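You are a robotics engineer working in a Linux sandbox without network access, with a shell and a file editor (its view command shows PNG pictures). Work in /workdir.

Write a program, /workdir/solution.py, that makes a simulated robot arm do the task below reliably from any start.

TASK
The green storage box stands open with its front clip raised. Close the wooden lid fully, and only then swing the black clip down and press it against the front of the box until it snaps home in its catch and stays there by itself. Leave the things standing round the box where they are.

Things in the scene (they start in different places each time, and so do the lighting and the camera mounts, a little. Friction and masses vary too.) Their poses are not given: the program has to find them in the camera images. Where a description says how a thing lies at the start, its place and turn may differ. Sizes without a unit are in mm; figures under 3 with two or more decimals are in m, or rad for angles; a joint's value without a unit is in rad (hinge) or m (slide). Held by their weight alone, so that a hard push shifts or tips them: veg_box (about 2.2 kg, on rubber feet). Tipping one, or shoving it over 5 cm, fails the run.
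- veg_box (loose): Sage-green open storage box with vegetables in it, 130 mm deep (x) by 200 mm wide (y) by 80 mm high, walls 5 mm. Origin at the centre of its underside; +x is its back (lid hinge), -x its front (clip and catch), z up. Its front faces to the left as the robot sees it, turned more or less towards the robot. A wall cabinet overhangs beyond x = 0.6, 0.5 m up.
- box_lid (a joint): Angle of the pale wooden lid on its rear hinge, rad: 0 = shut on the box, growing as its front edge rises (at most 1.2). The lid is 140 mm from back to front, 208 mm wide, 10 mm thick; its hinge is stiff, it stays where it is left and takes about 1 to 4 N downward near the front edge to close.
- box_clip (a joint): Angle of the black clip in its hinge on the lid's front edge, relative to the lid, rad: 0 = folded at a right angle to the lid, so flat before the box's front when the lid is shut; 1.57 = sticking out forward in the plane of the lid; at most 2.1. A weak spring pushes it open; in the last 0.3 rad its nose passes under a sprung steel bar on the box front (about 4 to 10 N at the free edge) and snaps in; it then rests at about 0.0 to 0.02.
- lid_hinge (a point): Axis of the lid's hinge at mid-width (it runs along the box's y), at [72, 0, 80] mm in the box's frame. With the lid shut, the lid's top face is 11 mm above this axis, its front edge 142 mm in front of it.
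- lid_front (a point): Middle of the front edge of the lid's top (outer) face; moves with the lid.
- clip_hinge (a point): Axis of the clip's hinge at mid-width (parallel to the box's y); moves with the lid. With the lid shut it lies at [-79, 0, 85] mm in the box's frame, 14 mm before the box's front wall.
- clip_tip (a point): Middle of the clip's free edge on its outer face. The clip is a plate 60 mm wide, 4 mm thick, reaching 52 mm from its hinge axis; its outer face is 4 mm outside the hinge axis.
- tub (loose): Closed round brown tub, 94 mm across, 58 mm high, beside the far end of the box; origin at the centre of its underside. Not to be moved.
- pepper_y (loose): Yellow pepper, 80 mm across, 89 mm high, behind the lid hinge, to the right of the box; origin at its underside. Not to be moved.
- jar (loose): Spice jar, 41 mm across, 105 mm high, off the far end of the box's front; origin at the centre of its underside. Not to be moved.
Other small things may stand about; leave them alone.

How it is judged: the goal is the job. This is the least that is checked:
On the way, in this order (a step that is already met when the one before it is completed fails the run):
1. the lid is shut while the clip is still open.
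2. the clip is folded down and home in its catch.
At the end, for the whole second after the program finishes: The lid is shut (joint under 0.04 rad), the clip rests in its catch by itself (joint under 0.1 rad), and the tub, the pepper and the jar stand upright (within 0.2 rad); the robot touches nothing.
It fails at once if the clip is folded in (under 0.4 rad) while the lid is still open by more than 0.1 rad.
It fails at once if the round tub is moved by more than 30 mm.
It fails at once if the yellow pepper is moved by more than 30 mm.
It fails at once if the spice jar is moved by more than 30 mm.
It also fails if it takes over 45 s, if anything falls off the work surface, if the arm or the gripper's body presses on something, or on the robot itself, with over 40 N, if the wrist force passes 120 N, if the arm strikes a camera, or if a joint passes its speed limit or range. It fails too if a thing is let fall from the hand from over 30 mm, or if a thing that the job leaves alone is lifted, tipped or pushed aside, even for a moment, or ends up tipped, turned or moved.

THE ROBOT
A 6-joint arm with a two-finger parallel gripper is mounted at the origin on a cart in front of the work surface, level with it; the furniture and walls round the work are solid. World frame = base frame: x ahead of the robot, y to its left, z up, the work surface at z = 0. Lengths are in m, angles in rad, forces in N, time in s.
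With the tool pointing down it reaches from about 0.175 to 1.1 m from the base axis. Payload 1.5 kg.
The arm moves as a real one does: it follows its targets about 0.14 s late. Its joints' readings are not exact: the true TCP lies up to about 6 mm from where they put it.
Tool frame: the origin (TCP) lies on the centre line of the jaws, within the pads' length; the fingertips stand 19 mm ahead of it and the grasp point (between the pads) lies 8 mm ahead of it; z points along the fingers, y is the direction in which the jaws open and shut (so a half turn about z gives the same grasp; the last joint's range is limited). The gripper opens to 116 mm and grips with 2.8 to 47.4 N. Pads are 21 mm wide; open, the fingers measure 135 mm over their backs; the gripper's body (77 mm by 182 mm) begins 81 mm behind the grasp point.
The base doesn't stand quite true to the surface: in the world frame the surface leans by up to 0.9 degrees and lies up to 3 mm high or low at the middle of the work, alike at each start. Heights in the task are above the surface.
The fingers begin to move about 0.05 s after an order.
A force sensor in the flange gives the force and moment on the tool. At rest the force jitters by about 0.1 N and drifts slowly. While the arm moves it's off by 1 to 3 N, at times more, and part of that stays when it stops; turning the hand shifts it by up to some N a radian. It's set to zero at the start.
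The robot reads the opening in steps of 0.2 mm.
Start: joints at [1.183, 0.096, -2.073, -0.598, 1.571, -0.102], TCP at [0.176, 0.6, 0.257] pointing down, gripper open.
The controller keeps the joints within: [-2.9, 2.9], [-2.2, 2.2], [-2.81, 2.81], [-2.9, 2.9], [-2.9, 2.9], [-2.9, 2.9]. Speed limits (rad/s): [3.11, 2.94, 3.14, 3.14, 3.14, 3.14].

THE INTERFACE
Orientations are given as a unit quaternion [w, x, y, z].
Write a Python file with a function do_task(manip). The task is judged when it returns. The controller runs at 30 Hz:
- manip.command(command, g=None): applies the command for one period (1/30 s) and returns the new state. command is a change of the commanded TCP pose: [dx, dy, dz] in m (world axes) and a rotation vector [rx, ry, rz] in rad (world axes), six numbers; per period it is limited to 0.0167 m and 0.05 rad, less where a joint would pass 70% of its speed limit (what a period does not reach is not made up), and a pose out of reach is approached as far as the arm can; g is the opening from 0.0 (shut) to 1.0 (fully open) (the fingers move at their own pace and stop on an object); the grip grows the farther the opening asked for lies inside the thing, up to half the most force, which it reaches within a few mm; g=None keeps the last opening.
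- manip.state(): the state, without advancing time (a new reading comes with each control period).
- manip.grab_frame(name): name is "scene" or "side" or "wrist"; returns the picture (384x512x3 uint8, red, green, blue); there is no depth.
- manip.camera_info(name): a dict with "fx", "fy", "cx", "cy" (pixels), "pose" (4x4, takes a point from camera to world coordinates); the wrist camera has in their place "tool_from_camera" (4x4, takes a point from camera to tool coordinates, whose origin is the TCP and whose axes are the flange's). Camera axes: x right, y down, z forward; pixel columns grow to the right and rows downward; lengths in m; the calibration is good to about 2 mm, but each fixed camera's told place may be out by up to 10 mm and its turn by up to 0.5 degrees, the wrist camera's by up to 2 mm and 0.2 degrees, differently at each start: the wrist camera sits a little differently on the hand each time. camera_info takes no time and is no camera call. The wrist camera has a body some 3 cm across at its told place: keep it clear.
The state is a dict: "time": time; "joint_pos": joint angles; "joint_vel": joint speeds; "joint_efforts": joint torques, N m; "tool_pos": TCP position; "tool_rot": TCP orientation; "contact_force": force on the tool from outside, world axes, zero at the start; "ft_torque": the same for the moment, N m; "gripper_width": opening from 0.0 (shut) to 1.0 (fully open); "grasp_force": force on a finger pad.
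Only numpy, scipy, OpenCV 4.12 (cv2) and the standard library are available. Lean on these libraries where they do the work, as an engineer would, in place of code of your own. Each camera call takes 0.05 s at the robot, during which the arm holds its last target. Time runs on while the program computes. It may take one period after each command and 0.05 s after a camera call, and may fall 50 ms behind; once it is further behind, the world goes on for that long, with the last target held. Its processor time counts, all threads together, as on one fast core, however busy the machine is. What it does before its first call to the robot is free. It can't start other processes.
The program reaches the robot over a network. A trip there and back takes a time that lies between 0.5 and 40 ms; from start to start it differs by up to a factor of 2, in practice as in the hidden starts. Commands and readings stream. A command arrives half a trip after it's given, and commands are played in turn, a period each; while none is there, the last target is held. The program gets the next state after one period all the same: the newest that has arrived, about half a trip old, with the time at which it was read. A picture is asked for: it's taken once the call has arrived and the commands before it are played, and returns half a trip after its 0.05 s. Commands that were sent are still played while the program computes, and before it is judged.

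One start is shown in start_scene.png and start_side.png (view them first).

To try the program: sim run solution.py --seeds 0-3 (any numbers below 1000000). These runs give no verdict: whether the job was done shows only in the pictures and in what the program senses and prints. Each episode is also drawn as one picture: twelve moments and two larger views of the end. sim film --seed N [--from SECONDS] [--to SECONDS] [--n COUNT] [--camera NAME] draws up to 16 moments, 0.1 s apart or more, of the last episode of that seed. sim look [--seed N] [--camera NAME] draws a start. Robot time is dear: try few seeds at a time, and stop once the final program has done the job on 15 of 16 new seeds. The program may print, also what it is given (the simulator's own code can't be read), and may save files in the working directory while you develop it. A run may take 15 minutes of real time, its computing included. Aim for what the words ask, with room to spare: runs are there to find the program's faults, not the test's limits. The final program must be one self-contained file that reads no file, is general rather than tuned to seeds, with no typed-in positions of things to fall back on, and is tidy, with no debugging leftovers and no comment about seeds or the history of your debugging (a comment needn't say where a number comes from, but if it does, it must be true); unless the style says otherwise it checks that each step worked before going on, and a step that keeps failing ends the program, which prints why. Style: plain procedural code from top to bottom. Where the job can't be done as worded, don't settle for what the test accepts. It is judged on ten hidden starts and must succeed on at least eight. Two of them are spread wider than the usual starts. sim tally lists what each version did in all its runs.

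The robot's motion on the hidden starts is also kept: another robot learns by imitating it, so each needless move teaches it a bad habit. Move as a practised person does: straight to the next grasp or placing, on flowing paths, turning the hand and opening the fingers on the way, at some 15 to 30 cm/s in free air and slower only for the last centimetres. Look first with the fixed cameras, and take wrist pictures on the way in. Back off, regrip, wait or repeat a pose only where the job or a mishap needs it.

View /workdir/start_scene.png

View /workdir/start_side.png

```bash
cd /workdir; ls -la; sim --help; sim run --help; sim look --help; sim film --help; nproc; python3 -V
```

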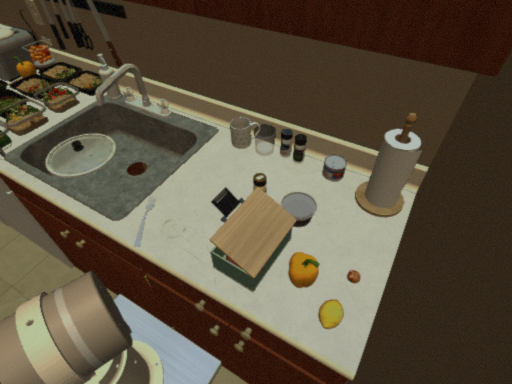

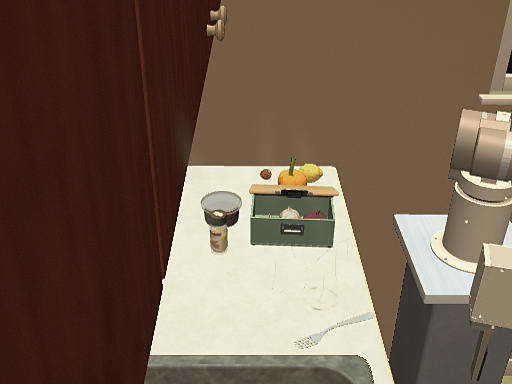

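```text
total 604
drwxr-xr-x  3 agent agent   4096 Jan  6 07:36 .
drwxr-xr-x 23 root  root    4096 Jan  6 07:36 ..
drwxr-xr-x  2 agent agent   4096 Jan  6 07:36 pics
-rw-r--r--  1 agent agent 333686 Jan  1  1970 start_scene.png
-rw-r--r--  1 agent agent 268586 Jan  1  1970 start_side.png
usage: sim [-h] {run,look,film,tally} ...

positional arguments:
  {run,look,film,tally}

options:
  -h, --help            show this help message and exit
usage: sim run [-h] [--seeds SEEDS] [--film] program

positional arguments:
  program

options:
  -h, --help     show this help message and exit
  --seeds SEEDS
  --film
usage: sim look [-h] [--seed SEED] [--camera CAMERA]

options:
  -h, --help       show this help message and exit
  --seed SEED
  --camera CAMERA
usage: sim film [-h] [--seed SEED] [--from START] [--to STOP] [--n N]
                [--camera CAMERA]

options:
  -h, --help       show this help message and exit
  --seed SEED
  --from START
  --to STOP
  --n N
  --camera CAMERA
4
Python 3.13.15
```

```bash
cd /workdir; for s in 0 1 2; do sim look --seed $s; done; sim look --seed 0 --camera wrist; ls -la pics; sim tally; python3 -c "import cv2,scipy,numpy;print(cv2.__version__,scipy.__version__,numpy.__version__)"; python3 -c "import matplotlib"
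```

```text
picture: /workdir/pics/look_1.png
picture: /workdir/pics/look_2.png
picture: /workdir/pics/look_3.png
picture: /workdir/pics/look_4.png
total 1244
drwxr-xr-x 2 agent agent   4096 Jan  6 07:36 .
drwxr-xr-x 3 agent agent   4096 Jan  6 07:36 ..
-rw-r--r-- 1 agent agent 316901 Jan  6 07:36 look_1.png
-rw-r--r-- 1 agent agent 324996 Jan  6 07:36 look_2.png
-rw-r--r-- 1 agent agent 327286 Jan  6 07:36 look_3.png
-rw-r--r-- 1 agent agent 288934 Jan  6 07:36 look_4.png
no runs yet
4.12.0 1.16.1 2.3.5
Traceback (most recent call last):
  File "<string>", line 1, in <module>
    import matplotlib
ModuleNotFoundError: No module named 'matplotlib'
```

View /workdir/pics/look_1.png

View /workdir/pics/look_2.png

View /workdir/pics/look_3.png

View /workdir/pics/look_4.png

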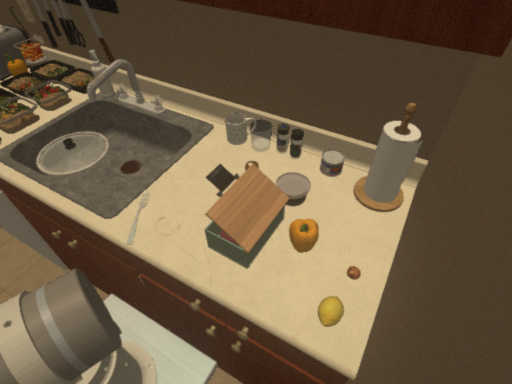

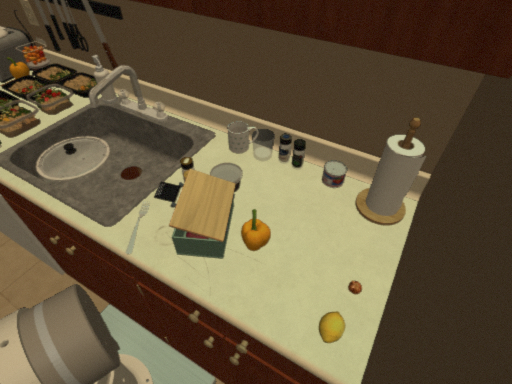

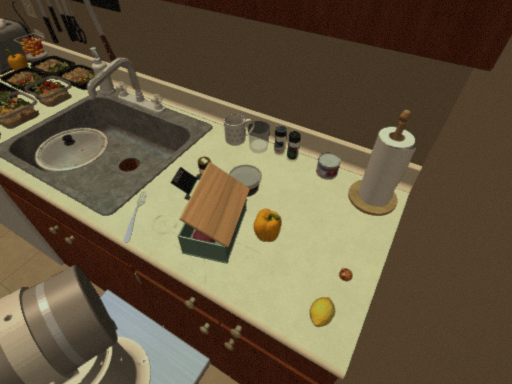

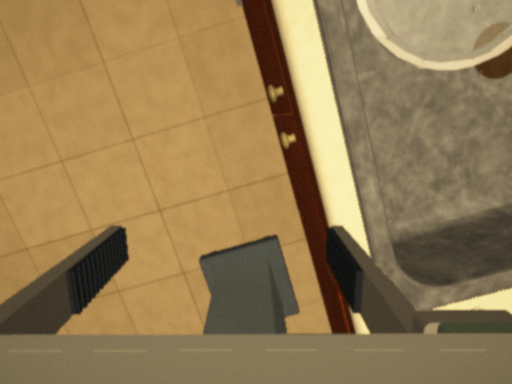

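```bash
cd /workdir; mkdir -p data; cat > cap.py <<'E'
import numpy as np, pickle, time, os
def do_task(manip):
    d={}
    for n in ("scene","side","wrist"):
        d[n]=manip.grab_frame(n); d[n+"_info"]=manip.camera_info(n)
    d["state"]=manip.state()
    k=len(os.listdir("/workdir/data"))
    np.set_printoptions(precision=4,suppress=True)
    pickle.dump(d,open("/workdir/data/cap_%d.pkl"%int(time.time()*1000),"wb"))
    print({k:v for k,v in d.items() if k.endswith("info") or k=="state"})
E
sim run cap.py --seeds 0-5; ls -la data pics
```

```text
seed 0: ran (1.47 s)
  peaks (forces smoothed over 0.04 s; joint_speed as a share of its limit): {'wrist_N': 0.01, 'joint_speed': 0.0}
  printed:
    {'scene_info': {'fx': 318.37253291864664, 'fy': 318.37253291864664, 'cx': 253.28067941954555, 'cy': 192.42237641171553, 'pose': array([[ 0.4944, -0.6497,  0.5775,  0.0258],
           [-0.8688, -0.3465,  0.3539, -0.3436],
           [-0.0298, -0.6767, -0.7357,  0.7505],
           [ 0.    ,  0.    ,  0.    ,  1.    ]])}, 'side_info': {'fx': 568.3555227742817, 'fy': 568.3555227742817, 'cx': 253.51659078039202, 'cy': 186.32171675060374, 'pose': array([[-1.    , -0.0028, -0.0046,  0.5214],
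           [ 0.0026,  0.4991, -0.8665,  1.108 ],
           [ 0.0047, -0.8665, -0.4991,  0.7989],
           [ 0.    ,  0.    ,  0.    ,  1.    ]])}, 'wrist_info': {'fx': 324.82031401244257, 'fy': 324.82031401244257, 'cx': 255.43740761436462, 'cy': 196.0628305309797, 'tool_from_camera': array([[ 0.0009, -0.9717, -0.2361,  0.0683],
           [ 1.    ,  0.001 , -0.0002,  0.0186],
           [ 0.0004, -0.2361,  0.9717, -0.159 ],
           [ 0.    ,  0.    ,  0.    ,  1.    ]])}, 'state': {'time': 0.175, 'joint_pos': array([ 1.1835,  0.096 , -2.0738, -0.5975,  1.5708, -0.1025]), 'joint_vel': array([-0.0018,  0.0002,  0.0002,  0.0008,  0.0003, -0.0004]), 'joint_efforts': array([ -0.3   , -29.7489,  16.3691,  -2.3681,  -0.0193,  -0.0007]), 'tool_pos': array([0.1755, 0.5994, 0.2567]), 'tool_rot': array([ 0.0004,  0.8003,  0.5996, -0.0007]), 'contact_force': array([0.036 , 0.103 , 0.0415]), 'ft_torque': array([-0.015 , -0.0045,  0.002 ]), 'grasp_force': 0.0, 'gripper_width': 0.9992932253059819}}
seed 1: ran (1.47 s)
  peaks (forces smoothed over 0.04 s; joint_speed as a share of its limit): {'wrist_N': 0.01, 'joint_speed': 0.0}
  printed:
    {'scene_info': {'fx': 318.37253291864664, 'fy': 318.37253291864664, 'cx': 253.28067941954555, 'cy': 192.42237641171553, 'pose': array([[ 0.5099, -0.6262,  0.5898,  0.0437],
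           [-0.8602, -0.3649,  0.3562, -0.324 ],
           [-0.0079, -0.689 , -0.7247,  0.749 ],
           [ 0.    ,  0.    ,  0.    ,  1.    ]])}, 'side_info': {'fx': 568.3555227742817, 'fy': 568.3555227742817, 'cx': 253.51659078039202, 'cy': 186.32171675060374, 'pose': array([[-0.9998,  0.0034, -0.0209,  0.5394],
           [ 0.0197,  0.5115, -0.8591,  1.1126],
           [ 0.0078, -0.8593, -0.5114,  0.8223],
           [ 0.    ,  0.    ,  0.    ,  1.    ]])}, 'wrist_info': {'fx': 324.82031401244257, 'fy': 324.82031401244257, 'cx': 255.43740761436462, 'cy': 196.0628305309797, 'tool_from_camera': array([[ 0.0009, -0.9717, -0.2361,  0.0683],
           [ 1.    ,  0.001 , -0.0002,  0.0186],
           [ 0.0004, -0.2361,  0.9717, -0.1589],
           [ 0.    ,  0.    ,  0.    ,  1.    ]])}, 'state': {'time': 0.175, 'joint_pos': array([ 1.1835,  0.096 , -2.0738, -0.5975,  1.5708, -0.1025]), 'joint_vel': array([-0.0005, -0.0009, -0.0002, -0.0005,  0.0001, -0.0012]), 'joint_efforts': array([ -0.2916, -29.7481,  16.3712,  -2.3675,  -0.0051,   0.0049]), 'tool_pos': array([0.1755, 0.5994, 0.2567]), 'tool_rot': array([ 0.0004,  0.8003,  0.5996, -0.0007]), 'contact_force': array([ 0.0423, -0.1048, -0.2055]), 'ft_torque': array([ 0.0055, -0.0053,  0.0049]), 'grasp_force': 0.0, 'gripper_width': 0.9992932253059819}}
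seed 2: ran (1.49 s)
  peaks (forces smoothed over 0.04 s; joint_speed as a share of its limit): {'wrist_N': 0.01, 'joint_speed': 0.0}
  printed:
    {'scene_info': {'fx': 318.37253291864664, 'fy': 318.37253291864664, 'cx': 253.28067941954555, 'cy': 192.42237641171553, 'pose': array([[ 0.5102, -0.6335,  0.5817,  0.0199],
           [-0.86  , -0.3721,  0.3491, -0.3406],
           [-0.0048, -0.6784, -0.7347,  0.7552],
           [ 0.    ,  0.    ,  0.    ,  1.    ]])}, 'side_info': {'fx': 568.3555227742817, 'fy': 568.3555227742817, 'cx': 253.51659078039202, 'cy': 186.32171675060374, 'pose': array([[-0.9999,  0.0126, -0.0012,  0.5455],
           [ 0.0075,  0.5146, -0.8574,  1.11  ],
           [-0.0102, -0.8574, -0.5146,  0.818 ],
           [ 0.    ,  0.    ,  0.    ,  1.    ]])}, 'wrist_info': {'fx': 324.82031401244257, 'fy': 324.82031401244257, 'cx': 255.43740761436462, 'cy': 196.0628305309797, 'tool_from_camera': array([[ 0.0009, -0.9717, -0.2361,  0.0684],
           [ 1.    ,  0.001 , -0.0002,  0.0186],
           [ 0.0004, -0.2361,  0.9717, -0.1589],
           [ 0.    ,  0.    ,  0.    ,  1.    ]])}, 'state': {'time': 0.1833, 'joint_pos': array([ 1.1835,  0.096 , -2.0738, -0.5975,  1.5708, -0.1025]), 'joint_vel': array([ 0.0009, -0.0001,  0.0008,  0.0003, -0.0006, -0.0008]), 'joint_efforts': array([ -0.3038, -29.8216,  16.3761,  -2.3691,  -0.0123,   0.0002]), 'tool_pos': array([0.1755, 0.5994, 0.2567]), 'tool_rot': array([ 0.0004,  0.8003,  0.5996, -0.0007]), 'contact_force': array([-0.1222, -0.1919,  0.1887]), 'ft_torque': array([ 0.0037, -0.0017,  0.0106]), 'grasp_force': 0.0, 'gripper_width': 0.9992932253059819}}
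seed 3: ran (1.47 s)
  peaks (forces smoothed over 0.04 s; joint_speed as a share of its limit): {'wrist_N': 0.01, 'joint_speed': 0.0}
  printed:
    {'scene_info': {'fx': 318.37253291864664, 'fy': 318.37253291864664, 'cx': 253.28067941954555, 'cy': 192.42237641171553, 'pose': array([[ 0.5526, -0.6014,  0.577 ,  0.0308],
           [-0.8332, -0.4131,  0.3675, -0.328 ],
           [ 0.0173, -0.6838, -0.7294,  0.7596],
           [ 0.    ,  0.    ,  0.    ,  1.    ]])}, 'side_info': {'fx': 568.3555227742817, 'fy': 568.3555227742817, 'cx': 253.51659078039202, 'cy': 186.32171675060374, 'pose': array([[-0.999 , -0.044 ,  0.0044,  0.5212],
           [-0.0264,  0.5142, -0.8573,  1.1094],
           [ 0.0354, -0.8565, -0.5149,  0.8157],
           [ 0.    ,  0.    ,  0.    ,  1.    ]])}, 'wrist_info': {'fx': 324.82031401244257, 'fy': 324.82031401244257, 'cx': 255.43740761436462, 'cy': 196.0628305309797, 'tool_from_camera': array([[ 0.0009, -0.9717, -0.2361,  0.0684],
           [ 1.    ,  0.001 , -0.0002,  0.0186],
           [ 0.0004, -0.2361,  0.9717, -0.159 ],
           [ 0.    ,  0.    ,  0.    ,  1.    ]])}, 'state': {'time': 0.175, 'joint_pos': array([ 1.1835,  0.096 , -2.0738, -0.5975,  1.5708, -0.1025]), 'joint_vel': array([ 0.0011,  0.    , -0.0007, -0.0002, -0.0014,  0.0002]), 'joint_efforts': array([ -0.297 , -29.7553,  16.3908,  -2.3698,  -0.0006,  -0.0018]), 'tool_pos': array([0.1755, 0.5994, 0.2567]), 'tool_rot': array([ 0.0004,  0.8003,  0.5996, -0.0007]), 'contact_force': array([-0.2026,  0.132 ,  0.028 ]), 'ft_torque': array([ 0.0053,  0.0059, -0.0159]), 'grasp_force': 0.0, 'gripper_width': 0.9992932253059819}}
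seed 4: ran (1.47 s)
  peaks (forces smoothed over 0.04 s; joint_speed as a share of its limit): {'wrist_N': 0.01, 'joint_speed': 0.0}
  printed:
    {'scene_info': {'fx': 318.37253291864664, 'fy': 318.37253291864664, 'cx': 253.28067941954555, 'cy': 192.42237641171553, 'pose': array([[ 0.4978, -0.6519,  0.572 ,  0.0366],
           [-0.8673, -0.3745,  0.328 , -0.3177],
           [ 0.0004, -0.6594, -0.7518,  0.7741],
           [ 0.    ,  0.    ,  0.    ,  1.    ]])}, 'side_info': {'fx': 568.3555227742817, 'fy': 568.3555227742817, 'cx': 253.51659078039202, 'cy': 186.32171675060374, 'pose': array([[-0.9988, -0.0493,  0.006 ,  0.5292],
           [-0.0299,  0.5014, -0.8647,  1.1126],
           [ 0.0396, -0.8638, -0.5022,  0.8236],
           [ 0.    ,  0.    ,  0.    ,  1.    ]])}, 'wrist_info': {'fx': 324.82031401244257, 'fy': 324.82031401244257, 'cx': 255.43740761436462, 'cy': 196.0628305309797, 'tool_from_camera': array([[ 0.0009, -0.9717, -0.2361,  0.0683],
           [ 1.    ,  0.001 , -0.0002,  0.0186],
           [ 0.0004, -0.2361,  0.9717, -0.1589],
           [ 0.    ,  0.    ,  0.    ,  1.    ]])}, 'state': {'time': 0.175, 'joint_pos': array([ 1.1835,  0.096 , -2.0738, -0.5975,  1.5708, -0.1025]), 'joint_vel': array([-0.0005, -0.0016, -0.0007, -0.0004,  0.0003,  0.0001]), 'joint_efforts': array([ -0.2986, -29.7605,  16.3774,  -2.3583,  -0.0054,  -0.0079]), 'tool_pos': array([0.1755, 0.5994, 0.2567]), 'tool_rot': array([ 0.0004,  0.8003,  0.5996, -0.0007]), 'contact_force': array([ 0.2101,  0.118 , -0.1361]), 'ft_torque': array([-0.0169,  0.0007,  0.0111]), 'grasp_force': 0.0, 'gripper_width': 0.9992932253059819}}
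seed 5: ran (1.47 s)
  peaks (forces smoothed over 0.04 s; joint_speed as a share of its limit): {'wrist_N': 0.01, 'joint_speed': 0.0}
  printed:
    {'scene_info': {'fx': 318.37253291864664, 'fy': 318.37253291864664, 'cx': 253.28067941954555, 'cy': 192.42237641171553, 'pose': array([[ 0.4885, -0.6244,  0.6096,  0.0327],
           [-0.8725, -0.3406,  0.3503, -0.313 ],
           [-0.0111, -0.7029, -0.7112,  0.7511],
           [ 0.    ,  0.    ,  0.    ,  1.    ]])}, 'side_info': {'fx': 568.3555227742817, 'fy': 568.3555227742817, 'cx': 253.51659078039202, 'cy': 186.32171675060374, 'pose': array([[-0.9995,  0.0202, -0.0231,  0.549 ],
           [ 0.0302,  0.518 , -0.8548,  1.1028],
           [-0.0053, -0.8551, -0.5184,  0.8093],
           [ 0.    ,  0.    ,  0.    ,  1.    ]])}, 'wrist_info': {'fx': 324.82031401244257, 'fy': 324.82031401244257, 'cx': 255.43740761436462, 'cy': 196.0628305309797, 'tool_from_camera': array([[ 0.0009, -0.9717, -0.2361,  0.0684],
           [ 1.    ,  0.001 , -0.0002,  0.0186],
           [ 0.0004, -0.2361,  0.9717, -0.1589],
           [ 0.    ,  0.    ,  0.    ,  1.    ]])}, 'state': {'time': 0.1667, 'joint_pos': array([ 1.1835,  0.096 , -2.0739, -0.5975,  1.5708, -0.1025]), 'joint_vel': array([-0.0001,  0.0009,  0.0005,  0.0001,  0.0002, -0.0004]), 'joint_efforts': array([ -0.2983, -29.6954,  16.3781,  -2.3779,  -0.005 ,  -0.0029]), 'tool_pos': array([0.1755, 0.5994, 0.2567]), 'tool_rot': array([ 0.0004,  0.8003,  0.5996, -0.0007]), 'contact_force': array([ 0.1255,  0.0639, -0.1436]), 'ft_torque': array([-0.0122,  0.0045, -0.0055]), 'grasp_force': 0.0, 'gripper_width': 0.9992932253059819}}
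6 run
data:
total 10400
drwxr-xr-x 2 agent agent    4096 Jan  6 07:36 .
drwxr-xr-x 4 agent agent    4096 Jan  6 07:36 ..
-rw-r--r-- 1 agent agent 1771123 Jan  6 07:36 cap_1799221004188.pkl
-rw-r--r-- 1 agent agent 1771123 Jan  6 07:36 cap_1799221004213.pkl
-rw-r--r-- 1 agent agent 1771123 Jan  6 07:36 cap_1799221004553.pkl
-rw-r--r-- 1 agent agent 1771123 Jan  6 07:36 cap_1799221004724.pkl
-rw-r--r-- 1 agent agent 1771123 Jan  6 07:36 cap_1799221006724.pkl
-rw-r--r-- 1 agent agent 1771123 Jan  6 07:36 cap_1799221006768.pkl

pics:
total 1244
drwxr-xr-x 2 agent agent   4096 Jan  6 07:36 .
drwxr-xr-x 4 agent agent   4096 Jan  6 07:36 ..
-rw-r--r-- 1 agent agent 316901 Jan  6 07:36 look_1.png
-rw-r--r-- 1 agent agent 324996 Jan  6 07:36 look_2.png
-rw-r--r-- 1 agent agent 327286 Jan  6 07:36 look_3.png
-rw-r--r-- 1 agent agent 288934 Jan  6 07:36 look_4.png
```

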